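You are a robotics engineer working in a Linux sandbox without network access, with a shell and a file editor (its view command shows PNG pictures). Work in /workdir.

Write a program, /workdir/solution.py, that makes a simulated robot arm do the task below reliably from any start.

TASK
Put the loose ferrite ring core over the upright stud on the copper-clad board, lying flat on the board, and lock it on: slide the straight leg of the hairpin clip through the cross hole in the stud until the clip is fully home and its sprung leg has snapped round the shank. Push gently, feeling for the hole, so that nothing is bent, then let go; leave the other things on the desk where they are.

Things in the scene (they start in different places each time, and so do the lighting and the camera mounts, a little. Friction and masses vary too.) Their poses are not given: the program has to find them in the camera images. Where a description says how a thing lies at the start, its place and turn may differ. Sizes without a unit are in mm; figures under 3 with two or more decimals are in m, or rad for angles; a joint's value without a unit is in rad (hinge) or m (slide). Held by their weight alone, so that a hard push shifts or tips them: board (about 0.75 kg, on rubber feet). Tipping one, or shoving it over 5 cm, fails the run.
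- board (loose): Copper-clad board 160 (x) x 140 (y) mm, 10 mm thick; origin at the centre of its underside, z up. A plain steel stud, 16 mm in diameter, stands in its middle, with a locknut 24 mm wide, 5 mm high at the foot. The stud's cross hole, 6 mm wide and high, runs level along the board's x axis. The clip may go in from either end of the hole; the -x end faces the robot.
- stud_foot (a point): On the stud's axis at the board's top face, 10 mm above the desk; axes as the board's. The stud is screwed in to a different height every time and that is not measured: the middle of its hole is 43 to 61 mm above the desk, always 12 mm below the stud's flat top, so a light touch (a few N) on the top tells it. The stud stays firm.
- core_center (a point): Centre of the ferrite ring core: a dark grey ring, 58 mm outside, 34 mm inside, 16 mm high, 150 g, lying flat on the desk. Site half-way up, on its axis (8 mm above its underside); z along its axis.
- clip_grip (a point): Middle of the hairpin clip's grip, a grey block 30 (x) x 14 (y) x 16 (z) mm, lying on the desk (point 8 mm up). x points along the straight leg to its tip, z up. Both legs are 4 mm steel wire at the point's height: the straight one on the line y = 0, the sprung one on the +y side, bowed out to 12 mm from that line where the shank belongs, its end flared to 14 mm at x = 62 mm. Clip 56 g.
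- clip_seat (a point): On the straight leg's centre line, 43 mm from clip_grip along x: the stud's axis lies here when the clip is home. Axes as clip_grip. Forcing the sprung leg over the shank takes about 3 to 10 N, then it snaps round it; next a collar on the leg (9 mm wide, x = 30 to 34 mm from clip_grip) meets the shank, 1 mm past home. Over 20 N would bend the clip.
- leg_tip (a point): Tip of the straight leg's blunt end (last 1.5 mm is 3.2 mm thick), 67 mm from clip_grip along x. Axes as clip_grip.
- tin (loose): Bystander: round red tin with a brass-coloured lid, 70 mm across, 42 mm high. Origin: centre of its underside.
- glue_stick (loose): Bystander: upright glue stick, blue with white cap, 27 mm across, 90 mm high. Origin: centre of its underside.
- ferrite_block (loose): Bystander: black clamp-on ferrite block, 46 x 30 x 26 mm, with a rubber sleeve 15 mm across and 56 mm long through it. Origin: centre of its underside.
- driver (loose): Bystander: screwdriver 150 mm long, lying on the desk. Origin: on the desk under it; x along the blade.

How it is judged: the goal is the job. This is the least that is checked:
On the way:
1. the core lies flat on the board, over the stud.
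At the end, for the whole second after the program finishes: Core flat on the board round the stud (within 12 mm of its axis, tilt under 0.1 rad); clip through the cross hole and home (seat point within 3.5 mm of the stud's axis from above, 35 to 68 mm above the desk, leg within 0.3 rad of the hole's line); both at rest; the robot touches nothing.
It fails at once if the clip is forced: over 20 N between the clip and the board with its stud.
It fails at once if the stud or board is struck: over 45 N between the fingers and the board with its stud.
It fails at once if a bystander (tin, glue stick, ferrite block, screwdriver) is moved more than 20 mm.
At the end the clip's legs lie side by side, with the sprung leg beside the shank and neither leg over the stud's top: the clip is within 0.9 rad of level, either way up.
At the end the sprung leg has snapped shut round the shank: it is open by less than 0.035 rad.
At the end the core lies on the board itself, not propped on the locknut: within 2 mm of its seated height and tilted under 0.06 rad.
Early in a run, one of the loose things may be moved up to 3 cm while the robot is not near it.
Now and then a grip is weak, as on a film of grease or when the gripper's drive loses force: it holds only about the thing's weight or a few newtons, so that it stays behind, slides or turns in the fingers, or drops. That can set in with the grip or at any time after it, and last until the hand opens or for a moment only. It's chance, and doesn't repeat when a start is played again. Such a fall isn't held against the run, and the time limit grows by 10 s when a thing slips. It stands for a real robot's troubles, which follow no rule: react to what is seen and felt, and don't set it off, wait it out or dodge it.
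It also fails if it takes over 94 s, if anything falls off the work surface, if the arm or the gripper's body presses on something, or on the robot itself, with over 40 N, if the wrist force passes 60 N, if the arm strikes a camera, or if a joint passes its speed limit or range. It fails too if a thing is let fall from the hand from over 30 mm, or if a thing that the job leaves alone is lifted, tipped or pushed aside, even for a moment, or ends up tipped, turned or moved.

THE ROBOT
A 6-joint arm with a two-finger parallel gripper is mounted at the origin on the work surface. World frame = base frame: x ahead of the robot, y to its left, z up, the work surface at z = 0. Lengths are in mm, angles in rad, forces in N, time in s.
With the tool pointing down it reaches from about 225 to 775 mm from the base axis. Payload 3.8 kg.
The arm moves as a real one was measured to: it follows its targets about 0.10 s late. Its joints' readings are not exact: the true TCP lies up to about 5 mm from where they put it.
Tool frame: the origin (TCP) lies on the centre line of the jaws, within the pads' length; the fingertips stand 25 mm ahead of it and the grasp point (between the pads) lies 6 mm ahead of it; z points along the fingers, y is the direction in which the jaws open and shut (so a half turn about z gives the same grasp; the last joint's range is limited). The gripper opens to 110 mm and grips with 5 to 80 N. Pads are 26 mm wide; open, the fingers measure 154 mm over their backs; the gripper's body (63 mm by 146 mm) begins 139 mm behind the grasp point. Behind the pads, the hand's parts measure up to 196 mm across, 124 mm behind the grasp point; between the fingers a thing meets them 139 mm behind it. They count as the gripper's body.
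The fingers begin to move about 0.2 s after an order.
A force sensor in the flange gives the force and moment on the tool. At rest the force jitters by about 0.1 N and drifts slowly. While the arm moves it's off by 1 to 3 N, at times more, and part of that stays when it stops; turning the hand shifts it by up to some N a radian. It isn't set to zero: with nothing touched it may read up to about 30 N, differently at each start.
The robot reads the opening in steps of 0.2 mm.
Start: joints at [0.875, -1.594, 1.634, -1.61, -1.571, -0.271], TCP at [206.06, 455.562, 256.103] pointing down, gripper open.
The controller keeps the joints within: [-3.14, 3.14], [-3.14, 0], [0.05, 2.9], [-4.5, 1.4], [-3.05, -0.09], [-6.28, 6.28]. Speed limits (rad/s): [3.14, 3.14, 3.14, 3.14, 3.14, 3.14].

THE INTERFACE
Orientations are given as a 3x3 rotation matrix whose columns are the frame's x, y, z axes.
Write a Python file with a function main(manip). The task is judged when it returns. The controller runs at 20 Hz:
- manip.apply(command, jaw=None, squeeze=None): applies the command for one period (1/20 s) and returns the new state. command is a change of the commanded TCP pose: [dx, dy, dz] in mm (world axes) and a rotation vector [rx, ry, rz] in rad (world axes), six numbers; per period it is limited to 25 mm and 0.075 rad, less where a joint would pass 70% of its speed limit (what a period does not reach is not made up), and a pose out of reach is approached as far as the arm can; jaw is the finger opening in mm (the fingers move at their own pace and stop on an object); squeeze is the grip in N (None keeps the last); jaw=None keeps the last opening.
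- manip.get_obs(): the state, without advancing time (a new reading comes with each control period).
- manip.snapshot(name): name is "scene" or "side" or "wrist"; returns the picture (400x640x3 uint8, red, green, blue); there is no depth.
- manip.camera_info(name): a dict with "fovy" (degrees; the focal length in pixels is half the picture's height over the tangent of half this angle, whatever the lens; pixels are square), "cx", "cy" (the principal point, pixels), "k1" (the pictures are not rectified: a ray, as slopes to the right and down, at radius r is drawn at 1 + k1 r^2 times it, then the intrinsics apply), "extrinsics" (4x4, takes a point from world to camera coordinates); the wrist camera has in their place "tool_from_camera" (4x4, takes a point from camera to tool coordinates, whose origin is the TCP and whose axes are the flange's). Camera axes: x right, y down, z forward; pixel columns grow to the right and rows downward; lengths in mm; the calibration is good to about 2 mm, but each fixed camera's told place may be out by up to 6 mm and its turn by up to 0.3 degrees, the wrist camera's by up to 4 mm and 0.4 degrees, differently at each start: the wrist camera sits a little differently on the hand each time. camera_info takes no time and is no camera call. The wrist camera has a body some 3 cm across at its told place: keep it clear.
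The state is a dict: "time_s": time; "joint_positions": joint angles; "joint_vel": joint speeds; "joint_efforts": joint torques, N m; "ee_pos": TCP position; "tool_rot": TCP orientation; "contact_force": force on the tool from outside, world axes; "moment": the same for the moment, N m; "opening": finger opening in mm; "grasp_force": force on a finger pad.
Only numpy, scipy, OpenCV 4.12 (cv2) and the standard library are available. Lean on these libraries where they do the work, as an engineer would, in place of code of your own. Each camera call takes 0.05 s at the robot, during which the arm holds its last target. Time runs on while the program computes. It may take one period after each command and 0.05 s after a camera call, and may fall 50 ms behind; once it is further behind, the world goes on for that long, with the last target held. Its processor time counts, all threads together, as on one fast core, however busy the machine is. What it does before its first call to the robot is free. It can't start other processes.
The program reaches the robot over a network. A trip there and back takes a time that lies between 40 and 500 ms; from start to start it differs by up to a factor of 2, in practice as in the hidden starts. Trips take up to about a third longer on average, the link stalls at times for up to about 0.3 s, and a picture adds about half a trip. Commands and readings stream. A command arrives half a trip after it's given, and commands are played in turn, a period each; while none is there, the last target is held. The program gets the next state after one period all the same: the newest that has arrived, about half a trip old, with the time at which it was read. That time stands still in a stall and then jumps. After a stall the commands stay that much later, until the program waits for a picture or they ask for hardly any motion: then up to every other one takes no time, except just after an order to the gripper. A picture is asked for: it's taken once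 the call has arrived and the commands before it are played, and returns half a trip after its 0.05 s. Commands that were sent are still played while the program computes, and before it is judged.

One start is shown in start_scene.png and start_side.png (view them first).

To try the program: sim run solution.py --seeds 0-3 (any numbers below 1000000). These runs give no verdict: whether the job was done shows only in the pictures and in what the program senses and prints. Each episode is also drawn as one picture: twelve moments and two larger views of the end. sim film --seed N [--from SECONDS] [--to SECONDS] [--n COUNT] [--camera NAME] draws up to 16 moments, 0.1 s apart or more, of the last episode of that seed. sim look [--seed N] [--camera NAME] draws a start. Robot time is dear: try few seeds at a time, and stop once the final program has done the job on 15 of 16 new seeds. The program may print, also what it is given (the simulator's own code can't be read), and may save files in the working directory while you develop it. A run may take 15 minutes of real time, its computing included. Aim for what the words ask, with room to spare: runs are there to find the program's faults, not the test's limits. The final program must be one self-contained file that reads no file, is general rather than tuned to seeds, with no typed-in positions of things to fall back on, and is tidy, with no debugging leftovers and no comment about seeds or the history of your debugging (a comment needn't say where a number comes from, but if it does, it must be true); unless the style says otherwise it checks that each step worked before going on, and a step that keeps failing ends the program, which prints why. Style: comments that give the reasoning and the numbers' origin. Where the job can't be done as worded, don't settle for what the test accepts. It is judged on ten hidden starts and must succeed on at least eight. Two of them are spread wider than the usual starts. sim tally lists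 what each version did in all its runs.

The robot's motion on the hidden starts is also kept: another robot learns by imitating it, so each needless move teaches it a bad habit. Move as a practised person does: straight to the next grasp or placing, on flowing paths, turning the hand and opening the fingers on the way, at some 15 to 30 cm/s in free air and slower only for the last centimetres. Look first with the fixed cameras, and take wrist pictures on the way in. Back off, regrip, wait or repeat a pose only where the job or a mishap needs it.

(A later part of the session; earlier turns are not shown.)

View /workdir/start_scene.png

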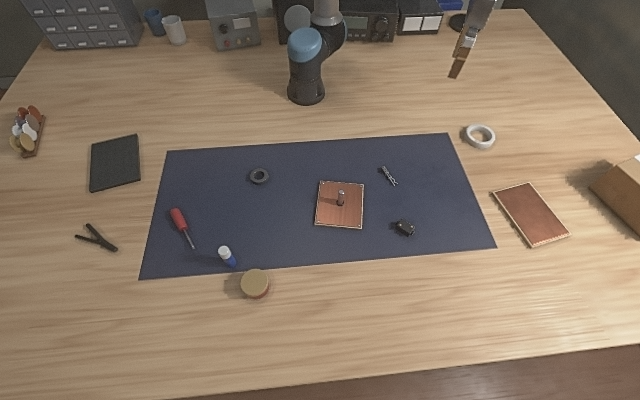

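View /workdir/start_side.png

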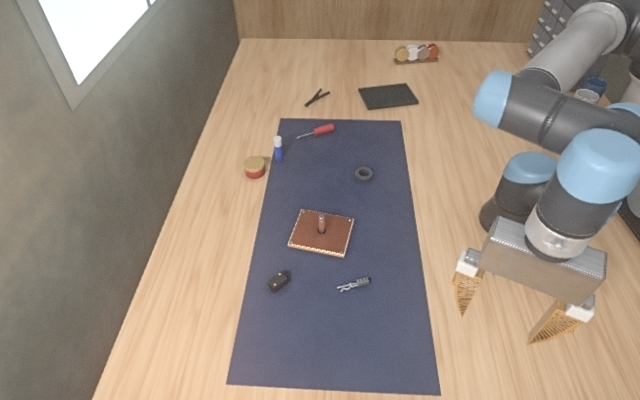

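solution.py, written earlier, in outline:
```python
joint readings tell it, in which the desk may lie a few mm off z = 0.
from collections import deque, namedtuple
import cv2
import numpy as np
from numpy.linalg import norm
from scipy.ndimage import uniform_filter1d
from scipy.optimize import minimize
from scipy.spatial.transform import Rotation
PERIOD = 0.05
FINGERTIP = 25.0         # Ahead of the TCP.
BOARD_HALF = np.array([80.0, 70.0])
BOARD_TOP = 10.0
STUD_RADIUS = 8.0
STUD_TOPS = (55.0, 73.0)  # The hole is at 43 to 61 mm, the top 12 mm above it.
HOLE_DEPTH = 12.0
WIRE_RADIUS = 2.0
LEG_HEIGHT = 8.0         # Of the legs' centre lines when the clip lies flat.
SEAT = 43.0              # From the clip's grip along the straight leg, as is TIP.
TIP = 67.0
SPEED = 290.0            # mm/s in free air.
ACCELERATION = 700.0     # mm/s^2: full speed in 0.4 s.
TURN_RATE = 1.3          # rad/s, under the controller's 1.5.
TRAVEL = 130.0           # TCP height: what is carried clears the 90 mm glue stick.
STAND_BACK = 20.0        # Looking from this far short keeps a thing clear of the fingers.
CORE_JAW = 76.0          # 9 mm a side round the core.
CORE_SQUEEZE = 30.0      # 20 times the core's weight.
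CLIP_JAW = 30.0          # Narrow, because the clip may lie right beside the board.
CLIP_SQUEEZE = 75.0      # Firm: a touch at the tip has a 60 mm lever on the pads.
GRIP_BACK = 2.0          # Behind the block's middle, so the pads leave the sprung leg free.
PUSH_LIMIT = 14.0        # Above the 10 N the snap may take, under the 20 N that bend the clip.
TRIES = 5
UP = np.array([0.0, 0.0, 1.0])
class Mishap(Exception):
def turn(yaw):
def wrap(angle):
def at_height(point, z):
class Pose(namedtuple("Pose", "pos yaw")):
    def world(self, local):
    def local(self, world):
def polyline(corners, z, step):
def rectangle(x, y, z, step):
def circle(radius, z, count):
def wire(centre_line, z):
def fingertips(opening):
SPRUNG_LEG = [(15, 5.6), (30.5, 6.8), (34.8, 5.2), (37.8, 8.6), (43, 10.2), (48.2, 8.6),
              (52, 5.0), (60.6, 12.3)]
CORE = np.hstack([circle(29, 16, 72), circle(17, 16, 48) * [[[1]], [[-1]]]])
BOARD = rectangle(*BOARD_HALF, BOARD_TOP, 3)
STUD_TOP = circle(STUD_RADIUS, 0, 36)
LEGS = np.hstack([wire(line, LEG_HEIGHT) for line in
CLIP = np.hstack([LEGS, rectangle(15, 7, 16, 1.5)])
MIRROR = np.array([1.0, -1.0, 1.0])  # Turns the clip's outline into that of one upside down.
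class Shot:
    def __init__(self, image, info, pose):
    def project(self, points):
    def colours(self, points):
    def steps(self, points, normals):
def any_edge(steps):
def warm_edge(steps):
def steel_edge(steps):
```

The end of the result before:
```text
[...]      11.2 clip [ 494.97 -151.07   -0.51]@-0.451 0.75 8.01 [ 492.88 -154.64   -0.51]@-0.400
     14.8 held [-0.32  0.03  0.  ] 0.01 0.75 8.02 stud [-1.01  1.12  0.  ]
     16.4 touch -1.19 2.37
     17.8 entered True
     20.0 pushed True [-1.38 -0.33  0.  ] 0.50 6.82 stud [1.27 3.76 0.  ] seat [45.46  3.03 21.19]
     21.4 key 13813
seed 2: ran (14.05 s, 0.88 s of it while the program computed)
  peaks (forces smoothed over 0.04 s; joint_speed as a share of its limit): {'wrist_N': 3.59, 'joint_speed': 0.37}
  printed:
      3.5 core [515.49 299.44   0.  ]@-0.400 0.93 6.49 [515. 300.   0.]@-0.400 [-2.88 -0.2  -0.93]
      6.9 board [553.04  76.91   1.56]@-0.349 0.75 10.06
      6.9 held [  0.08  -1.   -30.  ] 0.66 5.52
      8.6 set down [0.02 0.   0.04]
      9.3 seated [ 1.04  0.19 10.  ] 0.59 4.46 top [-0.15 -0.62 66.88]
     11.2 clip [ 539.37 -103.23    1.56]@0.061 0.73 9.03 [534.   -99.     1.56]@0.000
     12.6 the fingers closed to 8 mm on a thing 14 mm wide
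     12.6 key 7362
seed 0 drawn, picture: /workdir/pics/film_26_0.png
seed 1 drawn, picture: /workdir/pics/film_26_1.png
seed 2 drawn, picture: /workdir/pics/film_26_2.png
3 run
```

```bash
cd /workdir; cat > show.py <<'E'
import sys,pickle,cv2,numpy as np
# show.py keys [first last]
rows=[]
idx=[int(i) for i in sys.argv[2].split(',')]
for k in sys.argv[1].split(','):
    L,P,T=pickle.load(open('r/%s.pkl'%k,'rb'));W=[p[1] for p in P if p[0]=='wrist']
    rows.append(np.hstack([cv2.resize(W[i][90:310,215:385],None,fx=2.4,fy=2.4,interpolation=cv2.INTER_CUBIC) if i<len(W) else np.zeros((528,408,3),'u1') for i in idx]))
cv2.imwrite('pics/m.png',np.vstack(rows)[...,::-1])
E
cat > tr.py <<'E'
import sys,pickle,numpy as np
np.set_printoptions(precision=2,suppress=True,linewidth=200,threshold=99999)
L,P,T=pickle.load(open('r/%s.pkl'%sys.argv[1],'rb'));a,b=map(float,sys.argv[2:4]);st=int(sys.argv[4]) if len(sys.argv)>4 else 1
L=L[(L[:,0]>=a)&(L[:,0]<=b)][::st];y=L[-1,12];R=np.array([[np.cos(y),-np.sin(y),0],[np.sin(y),np.cos(y),0],[0,0,1]])
o=L[0,4:7]*[1,1,0]
print(np.c_[L[:,0],(L[:,1:4]-o)@R,(L[:,4:7]-o)@R,(L[:,7:10]-L[0,7:10])@R,L[:,10:12]])
E
python3 show.py 9518,13813,7362 1,2,4,5; python3 tr.py 7362 12 13; python3 tr.py 13813 12 13; python3 tr.py 13813 15 20.5
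```

View /workdir/pics/m.png

```text
[[12.01  0.28 -0.08 29.56  0.    0.   47.55  0.    0.    0.   29.91  0.  ]
 [12.06  0.28 -0.08 29.56  0.05  0.02 40.83 -0.04  0.48 -0.89 29.91  0.  ]
 [12.11  0.28 -0.08 29.56  0.05  0.03 35.74 -0.15  0.81 -1.09 29.91  0.  ]
 [12.16  0.28 -0.08 29.56  0.04  0.03 32.38  0.09  0.98 -0.61 29.91  0.  ]
 [12.21  0.28 -0.08 29.56  0.1   0.01 30.52  0.57 -0.16 -0.49 29.91  0.  ]
 [12.26  0.28 -0.08 29.56  0.1   0.   29.73  0.23  0.11  0.1  29.91  0.  ]
 [12.31  0.28 -0.08 29.56  0.19 -0.03 29.56  0.47  0.22  0.31 29.91  0.  ]
 [12.36  0.28 -0.08 29.56  0.26 -0.06 29.53  0.35  0.42  0.5  29.53  0.  ]
 [12.41  0.28 -0.08 29.56  0.27 -0.08 29.54  0.21  0.37  0.48 18.34  0.  ]
 [12.46  0.28 -0.08 29.56  0.28 -0.07 29.56  0.63  0.22  0.39  8.49 75.15]
 [12.51  0.28 -0.08 29.56  0.27 -0.07 29.54  0.27  0.23  0.56  8.11 74.99]
 [12.56  0.28 -0.08 29.56  0.28 -0.08 29.55  0.23  0.32  0.47  7.91 74.98]
 [12.61  0.28 -0.08 29.56  0.27 -0.08 29.54  0.26  0.13  0.24  7.91 74.98]]
[[12.02  0.33  0.09 28.34  0.    0.   50.98  0.    0.    0.   29.91  0.  ]
 [12.07  0.33  0.09 27.49  0.1   0.05 43.13 -1.9   0.39  0.01 29.91  0.  ]
 [12.12  0.33  0.09 27.49  0.09  0.08 36.92 -2.12  0.79 -0.22 29.91  0.  ]
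 [12.17  0.33  0.09 27.49  0.05  0.09 32.38 -2.46  0.62 -0.43 29.91  0.  ]
 [12.22  0.33  0.09 27.49  0.06  0.09 29.56 -2.27  0.51  0.98 29.91  0.  ]
 [12.27  0.33  0.09 27.49  0.11  0.09 28.11 -2.61  0.22  0.57 29.91  0.  ]
 [12.32  0.33  0.09 27.49  0.16  0.08 27.58 -2.41 -0.16  1.39 29.91  0.  ]
 [12.37  0.33  0.09 27.49  0.24  0.08 27.48 -2.5  -0.21  1.45 29.91  0.  ]
 [12.42  0.33  0.09 27.49  0.3   0.09 27.47 -2.37 -0.38  1.82 27.02  0.  ]
 [12.47  0.33  0.09 27.49  0.3   0.05 27.45 -2.75 -0.33  1.86 13.32  4.61]
 [12.52  0.33  0.09 27.49  0.33  0.08 27.48 -2.58 -0.    1.83 11.19 75.  ]
 [12.57  0.33  0.09 27.49  0.34  0.08 27.47 -2.4  -0.06  1.74 11.19 75.  ]
 [12.62  0.33  0.09 27.49  0.35  0.08 27.49 -2.36 -0.03  1.85 11.19 75.  ]
 [12.67  0.33  0.09 28.62  0.32  0.09 27.48 -2.53 -0.04  1.72 11.19 75.  ]
 [12.72  0.33  0.09 30.7   0.34  0.07 27.48 -2.56 -0.06  1.77 11.19 75.  ]
 [12.77  0.33  0.09 34.55  0.34  0.08 27.49 -2.44 -0.14  1.74 11.19 75.  ]
 [12.82  0.33  0.09 39.95  0.22  0.08 27.68 -2.22  0.12  0.78 11.19 75.  ]
 [12.87  0.33  0.09 46.87  0.16  0.08 28.6  -2.14  0.27  0.07 11.19 75.  ]
 [12.92  0.33  0.09 55.33  0.1   0.1  30.59 -1.87  0.28 -0.03 11.19 75.  ]
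 [12.97  0.33  0.09 65.33  0.05  0.08 34.   -2.3   0.32 -0.21 11.19 75.  ]]
[[15.   10.31  0.74 89.45  0.    0.   90.05  0.    0.    0.   11.19 75.  ]
 [15.05 11.77  0.85 87.59  1.78  0.13 90.01 -0.33  1.17 -0.42 11.19 75.  ]
 [15.1  11.88  0.86 86.61  4.23  0.28 90.07 -0.87 -0.13  0.36 11.19 75.  ]
 [15.15 11.88  0.86 86.61  6.89  0.45 89.94 -0.4   0.33 -0.22 11.19 75.  ]
 [15.2  11.88  0.86 86.61  9.38  0.59 89.3   0.71  0.47 -0.74 11.19 75.  ]
 [15.25 11.88  0.86 86.36 10.89  0.74 88.08  1.01  0.96 -1.21 11.19 75.  ]
 [15.3  11.88  0.86 86.11 11.47  0.87 87.1   0.29  1.39 -1.28 11.19 75.  ]
 [15.35 11.88  0.86 85.86 11.68  0.91 86.67  0.52  0.6  -0.53 11.19 75.  ]
 [15.4  11.88  0.86 85.61 11.79  0.9  86.51  0.59  0.69 -0.34 11.19 75.  ]
 [15.45 11.88  0.86 85.36 11.83  0.88 86.33  0.34  0.46 -0.21 11.19 75.  ]
 [15.5  11.88  0.86 85.11 11.83  0.88 86.11  0.48  0.39 -0.41 11.19 75.  ]
 [15.55 11.88  0.86 84.86 11.84  0.87 85.87  0.23  0.68 -0.47 11.19 75.  ]
 [15.6  11.88  0.86 84.61 11.85  0.87 85.63  0.04  0.47 -0.54 11.19 75.  ]
 [15.65 11.88  0.86 84.36 11.83  0.88 85.37  0.07  0.62 -0.68 11.19 75.  ]
 [15.7  11.88  0.86 84.11 11.85  0.87 85.12 -0.12  0.46 -0.62 11.19 75.  ]
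 [15.75 11.88  0.86 83.86 11.85  0.87 84.87  0.02  1.19 -0.64 11.19 75.  ]
 [15.8  11.88  0.86 83.61 11.84  0.87 84.63  0.19  0.88 -0.7  11.19 75.  ]
 [15.85 11.88  0.86 83.36 11.84  0.86 84.38  0.04  1.07 -0.3  11.19 75.  ]
 [15.9  11.88  0.86 83.11 11.85  0.87 84.14 -0.03  1.04 -0.71 11.19 75.  ]
 [15.95 11.88  0.86 82.86 11.83  0.87 83.87 -0.16  0.93 -0.35 11.19 75.  ]
 [16.   11.88  0.86 82.61 11.85  0.89 83.63 -0.27  0.72 -0.31 11.19 75.  ]
 [16.05 11.88  0.86 82.36 11.84  0.87 83.37 -0.31  1.01 -0.19 11.19 75.  ]
 [16.1  11.88  0.86 82.11 11.84  0.87 83.13 -0.27  0.63  0.05 11.19 75.  ]
 [16.15 11.88  0.86 81.86 11.83  0.88 82.86  0.01  0.64 -0.17 11.19 75.  ]
 [16.2  11.88  0.86 81.61 11.84  0.87 82.62 -0.43  0.94 -0.05 11.19 75.  ]
 [16.25 11.88  0.86 81.36 11.85  0.87 82.38 -0.22  0.93  0.32 11.19 75.  ]
 [16.3  11.88  0.86 81.11 11.88  0.87 82.16 -0.13  1.23  1.02 11.19 75.  ]
 [16.35 11.88  0.86 80.86 11.92  0.84 81.97 -0.45  0.82  1.66 11.19 75.  ]
 [16.4  11.67  0.86 81.71 11.93  0.82 81.74 -0.46  0.7   2.31 11.19 75.  ]
 [16.45 10.57  0.86 83.96 11.99  0.8  81.57 -0.4   0.83  3.08 11.19 75.  ]
 [16.5   7.82  0.86 84.92 12.04  0.76 81.38 -0.73  0.87  3.61 11.19 75.  ]
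 [16.55  4.83  0.86 84.92 11.97  0.75 81.39  0.02  0.94  3.06 11.19 75.  ]
 [16.6   2.31  0.86 83.76 11.58  0.77 82.14  0.87  0.99  0.29 11.19 75.  ]
 [16.65  1.88  0.86 80.85 10.3   0.84 83.34  0.98  1.01 -0.08 11.19 75.  ]
 [16.7   1.88  0.86 77.86  8.16  0.86 84.26  0.71  0.79  0.06 11.19 75.  ]
 [16.75  1.88  0.86 74.86  5.67  0.79 84.47  0.28  1.24  0.54 11.19 75.  ]
 [16.8   1.88  0.86 71.87  3.61  0.8  83.48 -0.15  0.74  0.58 11.19 75.  ]
 [16.85  2.7   0.86 69.3   2.56  0.79 81.34  0.76  1.09 -0.18 11.19 75.  ]
 [16.9   3.88  0.86 68.92  2.11  0.83 78.59  0.74  0.47 -0.29 11.19 75.  ]
 [16.95  4.28  0.86 68.92  1.95  0.84 75.65 -0.05  0.86  0.53 11.19 75.  ]
 [17.    4.68  0.86 68.92  2.06  0.91 72.68  0.19  0.91 -0.04 11.19 75.  ]
 [17.05  5.08  0.86 68.92  2.59  0.95 70.46  0.5   0.85 -0.68 11.19 75.  ]
 [17.1   5.48  0.86 68.92  3.34  0.94 69.39  0.59  1.15 -0.8  11.19 75.  ]
 [17.15  5.88  0.86 68.92  3.96  0.92 69.    0.85  1.34 -0.27 11.19 75.  ]
 [17.2   6.28  0.86 68.92  4.46  0.9  68.87  0.59  1.37 -0.4  11.19 75.  ]
 [17.25  6.68  0.86 68.92  4.89  0.9  68.85  0.43  1.24 -0.26 11.19 75.  ]
 [17.3   7.08  0.86 68.92  5.32  0.88 68.85  0.2   1.   -0.22 11.19 75.  ]
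 [17.35  7.48  0.86 68.92  5.73  0.87 68.86  0.46  0.78 -0.92 11.19 75.  ]
 [17.4   7.88  0.86 68.92  6.13  0.87 68.86  0.33  0.62 -0.47 11.19 75.  ]
 [17.45  8.28  0.86 68.92  6.52  0.88 68.86  0.41  1.07 -0.1  11.19 75.  ]
 [17.5   8.68  0.86 68.92  6.94  0.86 68.87  0.54  0.75 -0.57 11.19 75.  ]
 [17.55  9.08  0.86 68.92  7.34  0.87 68.87  0.35  0.95 -0.57 11.19 75.  ]
 [17.6   9.48  0.86 68.92  7.75  0.87 68.87  0.42  0.89 -0.12 11.19 75.  ]
 [17.65  9.88  0.86 68.92  8.14  0.88 68.88 -0.02  0.8  -0.53 11.19 75.  ]
 [17.7  10.28  0.86 68.92  8.54  0.87 68.88  0.52  1.29 -0.82 11.19 75.  ]
 [17.75 10.68  0.86 68.92  8.95  0.88 68.88  0.47  1.18 -0.27 11.19 75.  ]
 [17.8  10.88  0.86 68.92  9.33  0.87 68.86  0.21  1.48 -0.18 11.19 75.  ]
 [17.85 11.63  0.86 68.92  9.74  0.88 68.87  0.81  1.24 -0.1  11.19 75.  ]
 [17.9  12.38  0.86 68.92 10.13  0.87 68.87  0.66  1.22 -0.25 11.19 75.  ]
 [17.95 13.13  0.86 68.92 10.5   0.88 68.88  0.25  1.25 -0.33 11.19 75.  ]
 [18.   13.88  0.86 68.92 10.87  0.88 68.86 -0.03  1.21 -0.08 11.19 75.  ]
 [18.05 14.63  0.86 68.92 11.47  0.87 68.86  0.25  1.15 -0.35 11.19 75.  ]
 [18.1  15.38  0.86 68.92 12.16  0.88 68.86  0.5   0.72 -0.34 11.19 75.  ]
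 [18.15 16.13  0.86 68.92 12.9   0.88 68.87  0.33  0.54 -0.25 11.19 75.  ]
 [18.2  16.88  0.86 68.92 13.65  0.87 68.87  0.37  0.27  0.11 11.19 75.  ]
 [18.25 17.63  0.86 68.92 14.4   0.88 68.88  0.37  0.26  0.09 11.19 75.  ]
 [18.3  18.38  0.86 68.92 15.13  0.88 68.86  0.5   0.51 -0.33 11.19 75.  ]
 [18.35 19.13  0.86 68.92 15.89  0.85 68.89  0.26  0.65  0.05 11.19 75.  ]
 [18.4  19.88  0.86 68.92 16.64  0.89 68.85  0.31  0.47 -0.24 11.19 75.  ]
 [18.45 20.63  0.86 68.92 17.4   0.89 68.86 -0.48  1.12 -0.24 11.19 75.  ]
 [18.5  21.38  0.86 68.92 18.13  0.89 68.86 -0.33  1.04 -0.09 11.19 75.  ]
 [18.55 22.13  0.86 68.92 18.91  0.86 68.89 -0.1   0.9  -0.19 11.19 75.  ]
 [18.6  22.88  0.86 68.92 19.63  0.87 68.86 -0.02  0.89 -0.55 11.19 75.  ]
 [18.65 23.63  0.86 68.92 20.4   0.88 68.87  0.23  0.84 -0.44 11.19 75.  ]
 [18.7  24.38  0.86 68.92 21.1   0.91 68.85 -0.21  1.13 -0.19 11.19 75.  ]
 [18.75 25.13  0.86 68.92 21.78  0.97 68.8  -0.98  1.29 -0.26 11.19 75.  ]
 [18.8  25.88  0.86 68.92 22.46  1.03 68.73 -0.55  1.94 -0.72 11.19 75.  ]
 [18.85 26.63  0.86 68.92 23.26  1.1  68.77 -0.39  2.27 -0.11 11.19 75.  ]
 [18.9  27.38  0.86 68.92 23.92  1.12 68.71 -2.25  2.16  0.07 11.19 75.  ]
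 [18.95 28.13  0.86 68.92 24.62  1.21 68.66 -1.58  2.57 -0.64 11.19 75.01]
 [19.   28.88  0.86 68.92 25.42  1.27 68.66 -0.45  3.2  -0.55 11.19 75.01]
 [19.05 29.63  0.86 68.92 26.22  1.25 68.69 -1.58  3.26 -0.68 11.19 75.01]
 [19.1  30.38  0.86 68.92 26.82  1.26 68.63 -2.89  2.72 -0.56 11.19 75.01]
 [19.15 31.13  0.86 68.92 27.49  1.17 68.6  -3.56  1.54 -0.55 11.19 75.  ]
 [19.2  31.88  0.86 68.92 28.22  1.09 68.62 -3.46  1.37  0.05 11.19 75.  ]
 [19.25 32.63  0.86 68.92 28.97  1.03 68.62 -3.02  0.78  0.17 11.19 75.  ]
 [19.3  33.38  0.86 68.92 29.73  0.97 68.63 -3.08  0.81 -0.78 11.19 75.  ]
 [19.35 34.13  0.86 68.92 30.48  0.93 68.65 -2.81  0.94 -0.65 11.19 75.  ]
 [19.4  34.88  0.86 68.92 31.2   0.93 68.63 -2.77  0.15 -0.66 11.19 75.  ]
 [19.45 35.63  0.86 68.92 31.96  0.9  68.66 -3.4   0.12 -0.29 11.19 75.  ]
 [19.5  36.38  0.86 68.92 32.71  0.88 68.64 -3.41  0.67  0.   11.19 75.  ]
 [19.55 37.13  0.86 68.92 33.45  0.9  68.63 -3.26  0.56 -0.57 11.19 75.  ]
 [19.6  37.88  0.86 68.92 34.22  0.89 68.65 -3.51  0.64 -0.04 11.19 75.  ]
 [19.65 37.88  0.86 68.92 34.96  0.91 68.64 -3.67  0.96 -0.12 11.19 75.  ]
 [19.7  37.88  0.86 68.92 35.7   0.9  68.65 -4.26  0.63  0.02 11.19 75.  ]
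 [19.75 37.88  0.86 68.92 36.46  0.92 68.64 -3.94  0.43 -0.47 11.19 75.  ]
 [20.04 37.88  0.86 68.92 37.41  0.91 68.65 -3.83  0.4  -0.37 11.19 75.  ]
 [20.09 37.88  0.86 68.92 37.43  0.89 68.66 -3.48  0.43 -0.64 11.19 75.  ]
 [20.14 37.88  0.86 68.92 37.42  0.9  68.67 -3.81  0.41 -0.53 11.19 75.  ]
 [20.19 37.88  0.86 68.92 37.41  0.9  68.64 -3.76  0.5  -0.73 11.19 75.  ]
 [20.24 37.88  0.86 68.92 37.41  0.92 68.65 -3.75  0.36 -0.66 11.19 75.  ]
 [20.29 37.88  0.86 68.92 37.41  0.89 68.65 -3.63  0.57 -0.63 11.19 75.  ]
 [20.34 37.88  0.86 68.92 37.49  0.94 68.66  0.28  0.87 -0.21 16.02  0.  ]
 [20.39 37.88  0.86 68.92 37.82  0.87 68.86  0.41  0.63  0.25 25.09  0.  ]
 [20.44 37.88  0.86 69.75 37.88  0.84 68.92  0.33  0.76 -0.16 28.37  0.  ]
 [20.49 37.88  0.86 72.22 37.87  0.86 68.9   0.25  0.75 -0.11 29.34  0.  ]]
```

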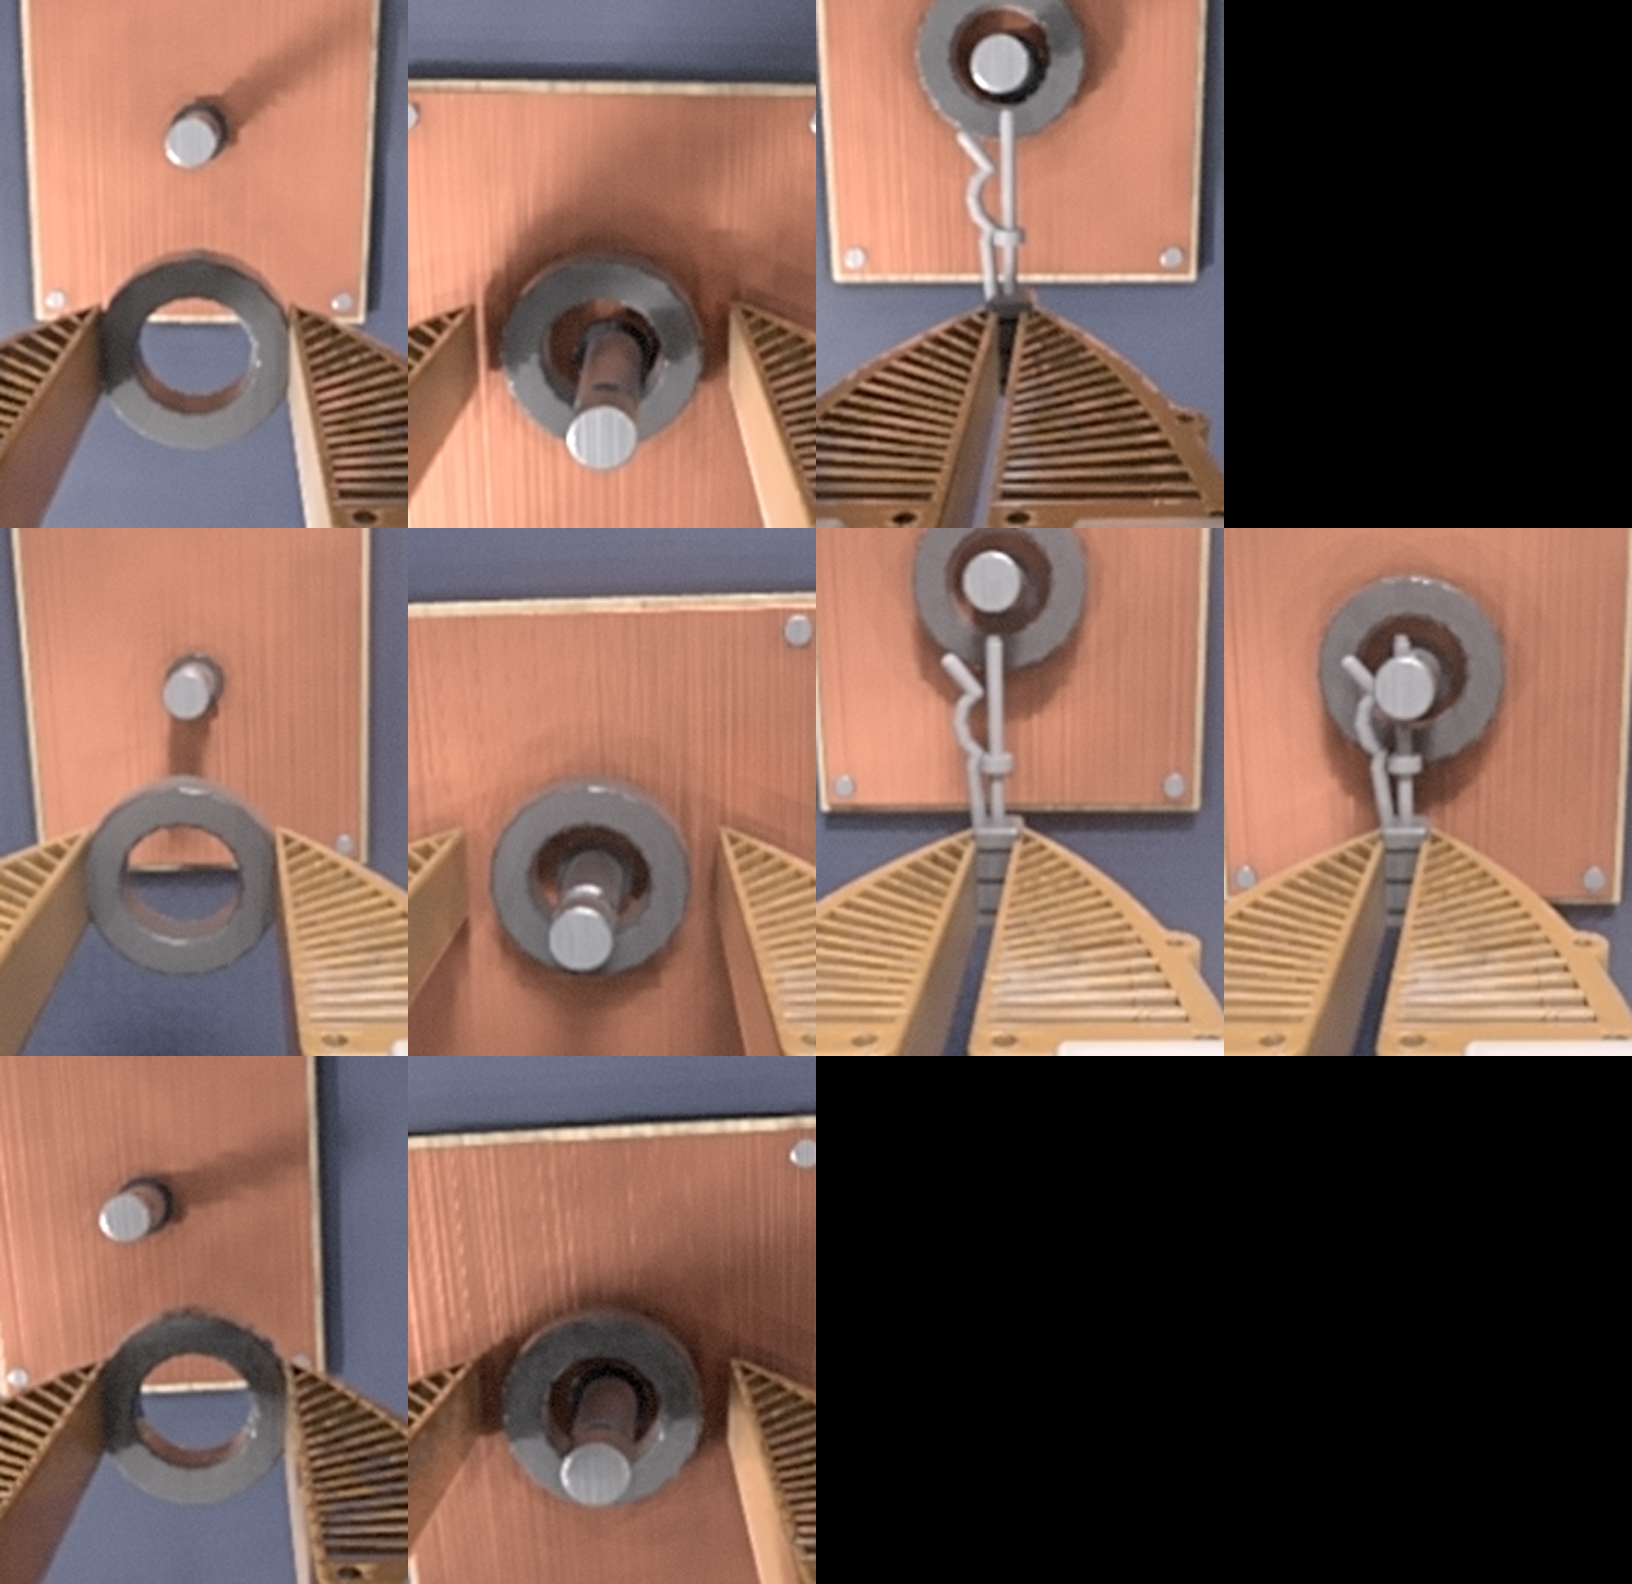

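```bash
cd /workdir; cat > off.py <<'E'
from solution import *
import pickle
np.set_printoptions(precision=2,suppress=True,linewidth=200)
def load(k):
    L,P,T=pickle.load(open('r/%s.pkl'%k,'rb'));W=[p for p in P if p[0]=='wrist']
    info=W[0][2];M=np.array(info['tool_from_camera']);e=camera_error(Shot(W[0][1],info,M),W[0][3]['opening']);M[:3,3]+=e;S=[]
    for _,im,_,o in W:
        t=np.eye(4);t[:3,:3]=o['tool_rot'];t[:3,3]=o['ee_pos'];s=Shot(im,info,t@M);s.o=o;s.raw=im;s.hand=Pose(o['ee_pos'],np.arctan2(-t[1,0],-t[0,0]));S.append(s)
    return S,L,T
def draw(s,pts,c,half=50,k=5):
    u=np.rint(s.project(c)).astype(int)-half;im=cv2.warpAffine(s.raw,np.array([[k,0,-u[0]*k],[0,k,-u[1]*k]],float),(2*half*k,)*2,flags=cv2.INTER_CUBIC)
    for p in s.project(pts):cv2.circle(im,tuple(np.rint((p-u)*k).astype(int).tolist()),1,(0,255,0),-1)
    return im
E
cat > t7.py <<'E'
from off import *
I=[]
for k,b in (('13813',Pose(np.array([563.16,109.93,-.5]),.424)),('9518',Pose(np.array([577.42,47.37,1.16]),-.413))):
    S,L,T=load(k)
    for i in (1,4,5,6):
        if i>=len(S):break
        p,a=search(S[i],BOARD,b,30,2.5,spread(.2,.04));p,q=refine(S[i],BOARD,p,warm_edge,(1,1,2,.01));print(i,b.local(p.pos),p.yaw,a,q)
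    top=find_stud_top(S[1:3],b.pos+64*UP,3,12);print(b.local(top))
    t2=find_stud_top([S[4]],top,6,0);print(b.local(t2))
    I.append(np.hstack([draw(S[1],top+STUD_TOP[0],top),draw(S[2],top+STUD_TOP[0],top),draw(S[4],t2+STUD_TOP[0],t2)]))
cv2.imwrite('pics/m.png',np.vstack(I)[...,::-1])
E
python3 t7.py
```

View /workdir/pics/m.png

View /workdir/pics/film_26_1.png

```text
1 [ 0.05  0.01 -0.14] 0.4237463089862371 0.7433185 8.982134819030762
4 [-0.21  0.48 -0.42] 0.4241823559672592 0.9119655 10.483838081359863
5 [10.35 -0.94 -0.84] 0.4185994910760762 0.75460076 10.11016845703125
6 [10.47 -0.71 -0.07] 0.41792287655729016 0.83248043 9.530735969543457
[-0.19 -1.25 62.57]
[-0.67  0.16 62.57]
1 [ 0.05  0.   -0.08] -0.4122150492439825 0.80834544 8.697157859802246
4 [-3.32  0.07 -0.53] -0.4155284099944309 0.9344293 11.4568510055542
[-1.16 -3.44 74.26]
[-3.74 -1.19 74.26]
```

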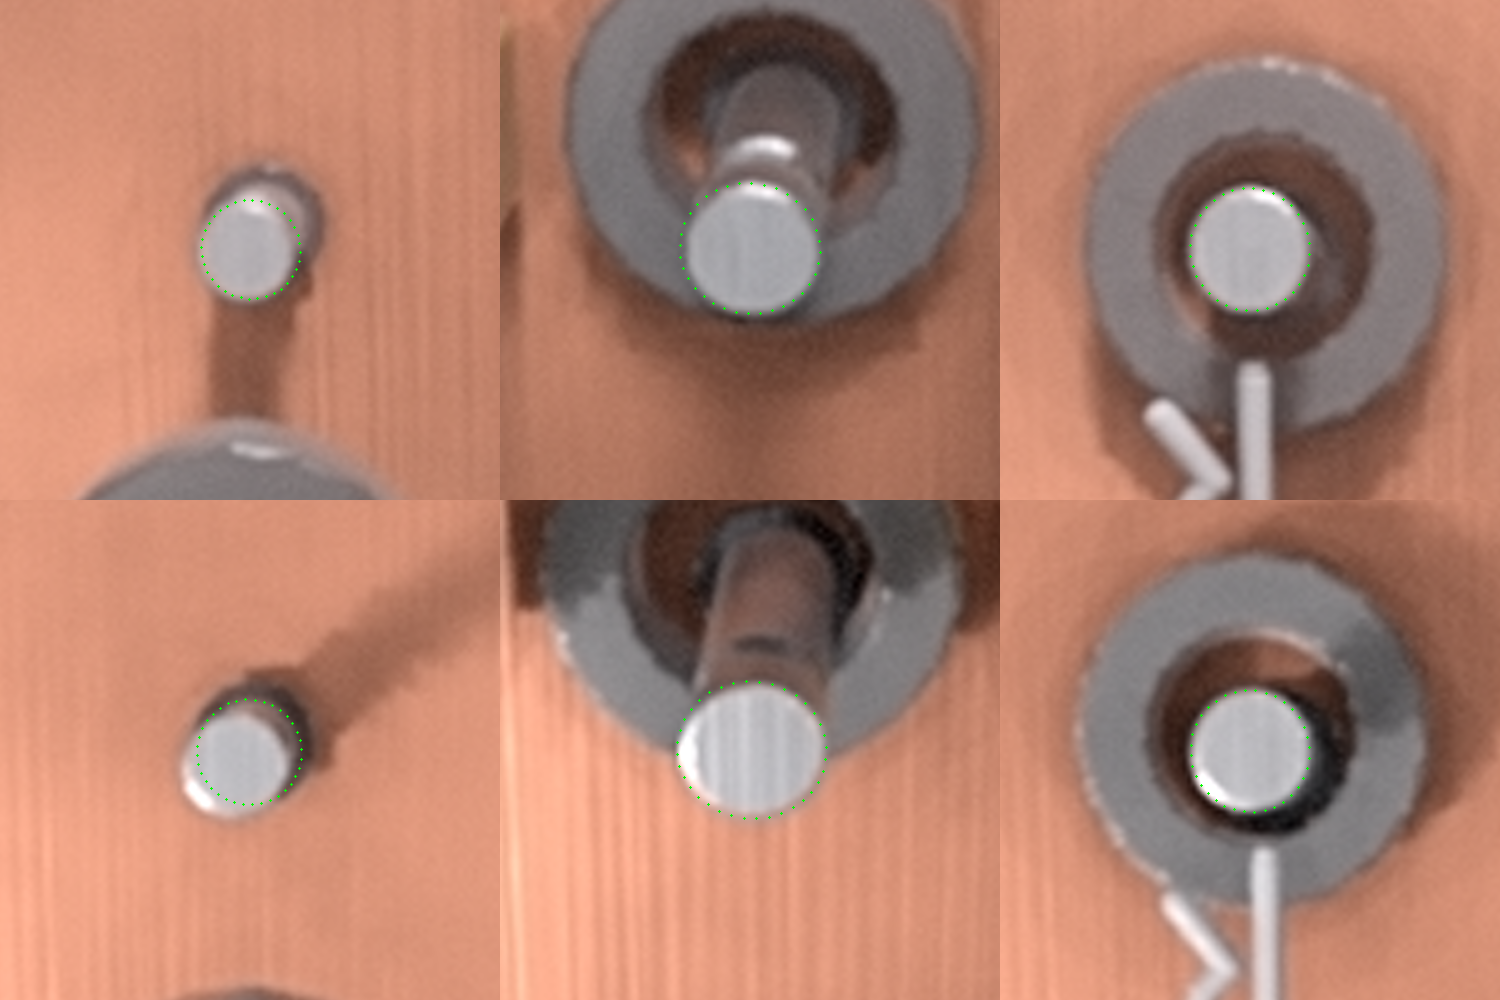

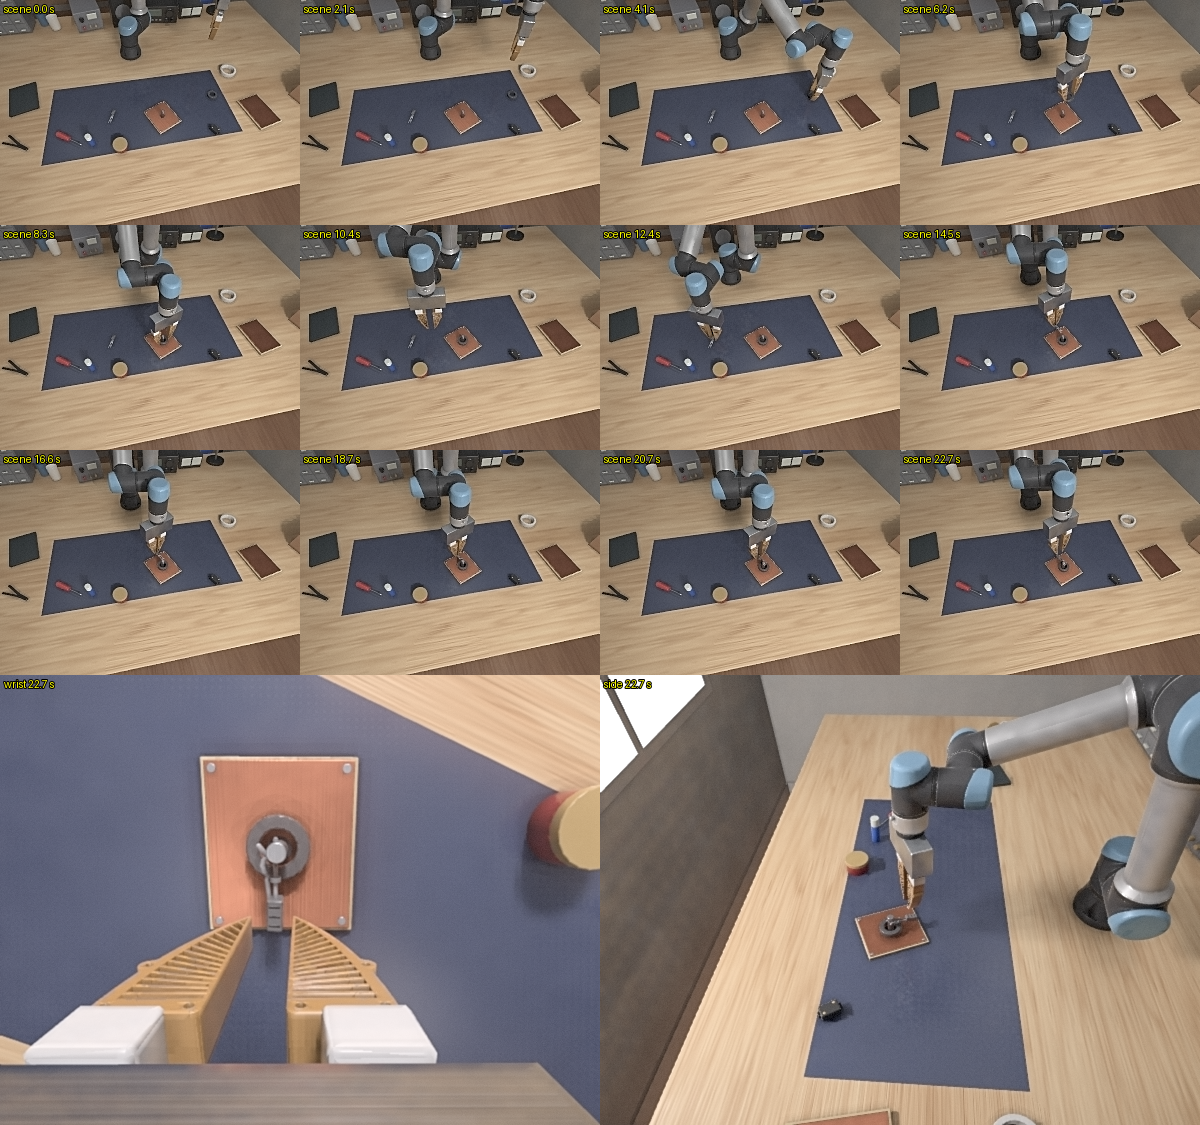

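```bash
cd /workdir; cat > t8.py <<'E'
from off import *
L,P,info=pickle.load(open('d/ex.pkl','rb'))
M=np.array(info['tool_from_camera']);M[:3,3]+=[-2.03,.1,2.58];S={}
for k,(im,o) in P.items():
    t=np.eye(4);t[:3,:3]=o['tool_rot'];t[:3,3]=o['ee_pos'];s=Shot(im,info,t@M);s.o=o;s.raw=im;S[k]=s
b=Pose(np.array([577.42,47.37,1.16]),-.413)
for k in ('board0','board1','stud0','stud1','stud2','stud3'):
    p,a=search(S[k],BOARD,b,30,2.5,spread(.2,.04));p,q=refine(S[k],BOARD,p,warm_edge,(1,1,2,.01))
    print(k,S[k].o['ee_pos'],p.pos,round(p.yaw,3),a,find_stud_top([S[k]],at_height(p.pos,74),6,0) if k!='board1' else '')
for k in ('ring','ring_low','ring_held'):
    p,a=search(S[k],CORE,Pose(np.array([533,-202,2.]),0),30,1);print(k,refine(S[k],CORE,p,any_edge,(.5,.5,0,0))[0].pos)
for k in ('clip','clip_low'):
    p,a=search(S[k],CLIP,Pose(np.array([512,298,2.]),.45),30,1,spread(.1,.03));print(k,refine(S[k],CLIP,p,any_edge,(.5,.5,0,.01))[0])
I=[]
for k,b in (('13813',Pose(np.array([563.16,109.93,-.5]),.424)),('9518',b),('7362',Pose(np.array([553.04,76.91,1.56]),-.349))):
    S,L,T=load(k)
    for i in (1,2,4):
        if i>=len(S):break
        p,a=search(S[i],BOARD,b,30,2.5,spread(.2,.04));p,q=refine(S[i],BOARD,p,warm_edge,(1,1,2,.01));print(i,b.local(p.pos),p.yaw,a,q,b.local(find_stud_top([S[i]],b.pos+{'13813':62,'9518':72,'7362':66}[k]*UP,6,0)))
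        if i<3:I.append(draw(S[i],p.world(BOARD[0]),p.pos,110,3))
cv2.imwrite('pics/m.png',np.vstack([np.hstack(I[0::2]),np.hstack(I[1::2])])[...,::-1])
E
python3 t8.py
```

View /workdir/pics/m.png

```text
board0 [529.89  55.03 129.86] [574.07  48.53  -0.31] -0.413 0.8020698 [574.14  47.87  74.  ]
board1 [571.88  55.01 119.83] [574.22  47.64  -0.43] -0.412 0.7295912 
stud0 [495.8   92.74 109.97] [574.47  49.22  -0.63] -0.414 0.9357854 [573.17  48.4   74.  ]
stud1 [513.71  83.86  99.95] [574.49  48.74  -0.98] -0.414 0.9022859 [573.79  47.53  74.  ]
stud2 [513.91  83.93  91.48] [574.38  48.57  -1.01] -0.414 0.8546641 [573.62  47.34  74.  ]
stud3 [513.71  83.88  96.22] [574.45  48.73  -1.02] -0.415 0.87511796 [573.74  47.46  74.  ]
ring [ 541.64 -207.02    2.  ]
ring_low [ 541.09 -208.17    2.  ]
ring_held [ 540.65 -202.35    2.  ]
clip Pose(pos=array([514.34, 292.54,   2.  ]), yaw=np.float64(0.4404488363294327))
clip_low Pose(pos=array([514.18, 291.27,   2.  ]), yaw=np.float64(0.4435155074910346))
1 [ 0.05  0.01 -0.14] 0.4237463089862371 0.7433185 8.982134819030762 [-0.19 -0.48 62.  ]
2 [-0.3  -1.11 -0.81] 0.4268334147984259 0.6109378 8.989840507507324 [-0.51 -1.53 62.  ]
4 [-0.21  0.48 -0.42] 0.4241823559672592 0.9119655 10.483838081359863 [-0.6   0.29 62.  ]
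1 [ 0.05  0.   -0.08] -0.4122150492439825 0.80834544 8.697157859802246 [-3.49 -0.92 72.  ]
2 [-2.99 -2.46 -1.22] -0.4118672400704789 0.66137654 9.717556953430176 [-2.33 -3.29 72.  ]
4 [-3.32  0.07 -0.53] -0.4155284099944309 0.9344293 11.4568510055542 [-3.67 -0.92 72.  ]
1 [ 0.    0.   -0.09] -0.34913588573465226 0.766238 10.06167221069336 [-0.29  0.25 66.  ]
2 [ 0.26 -0.84 -1.26] -0.34935003079937016 0.6376523 10.075592994689941 [-0.14 -0.98 66.  ]
```

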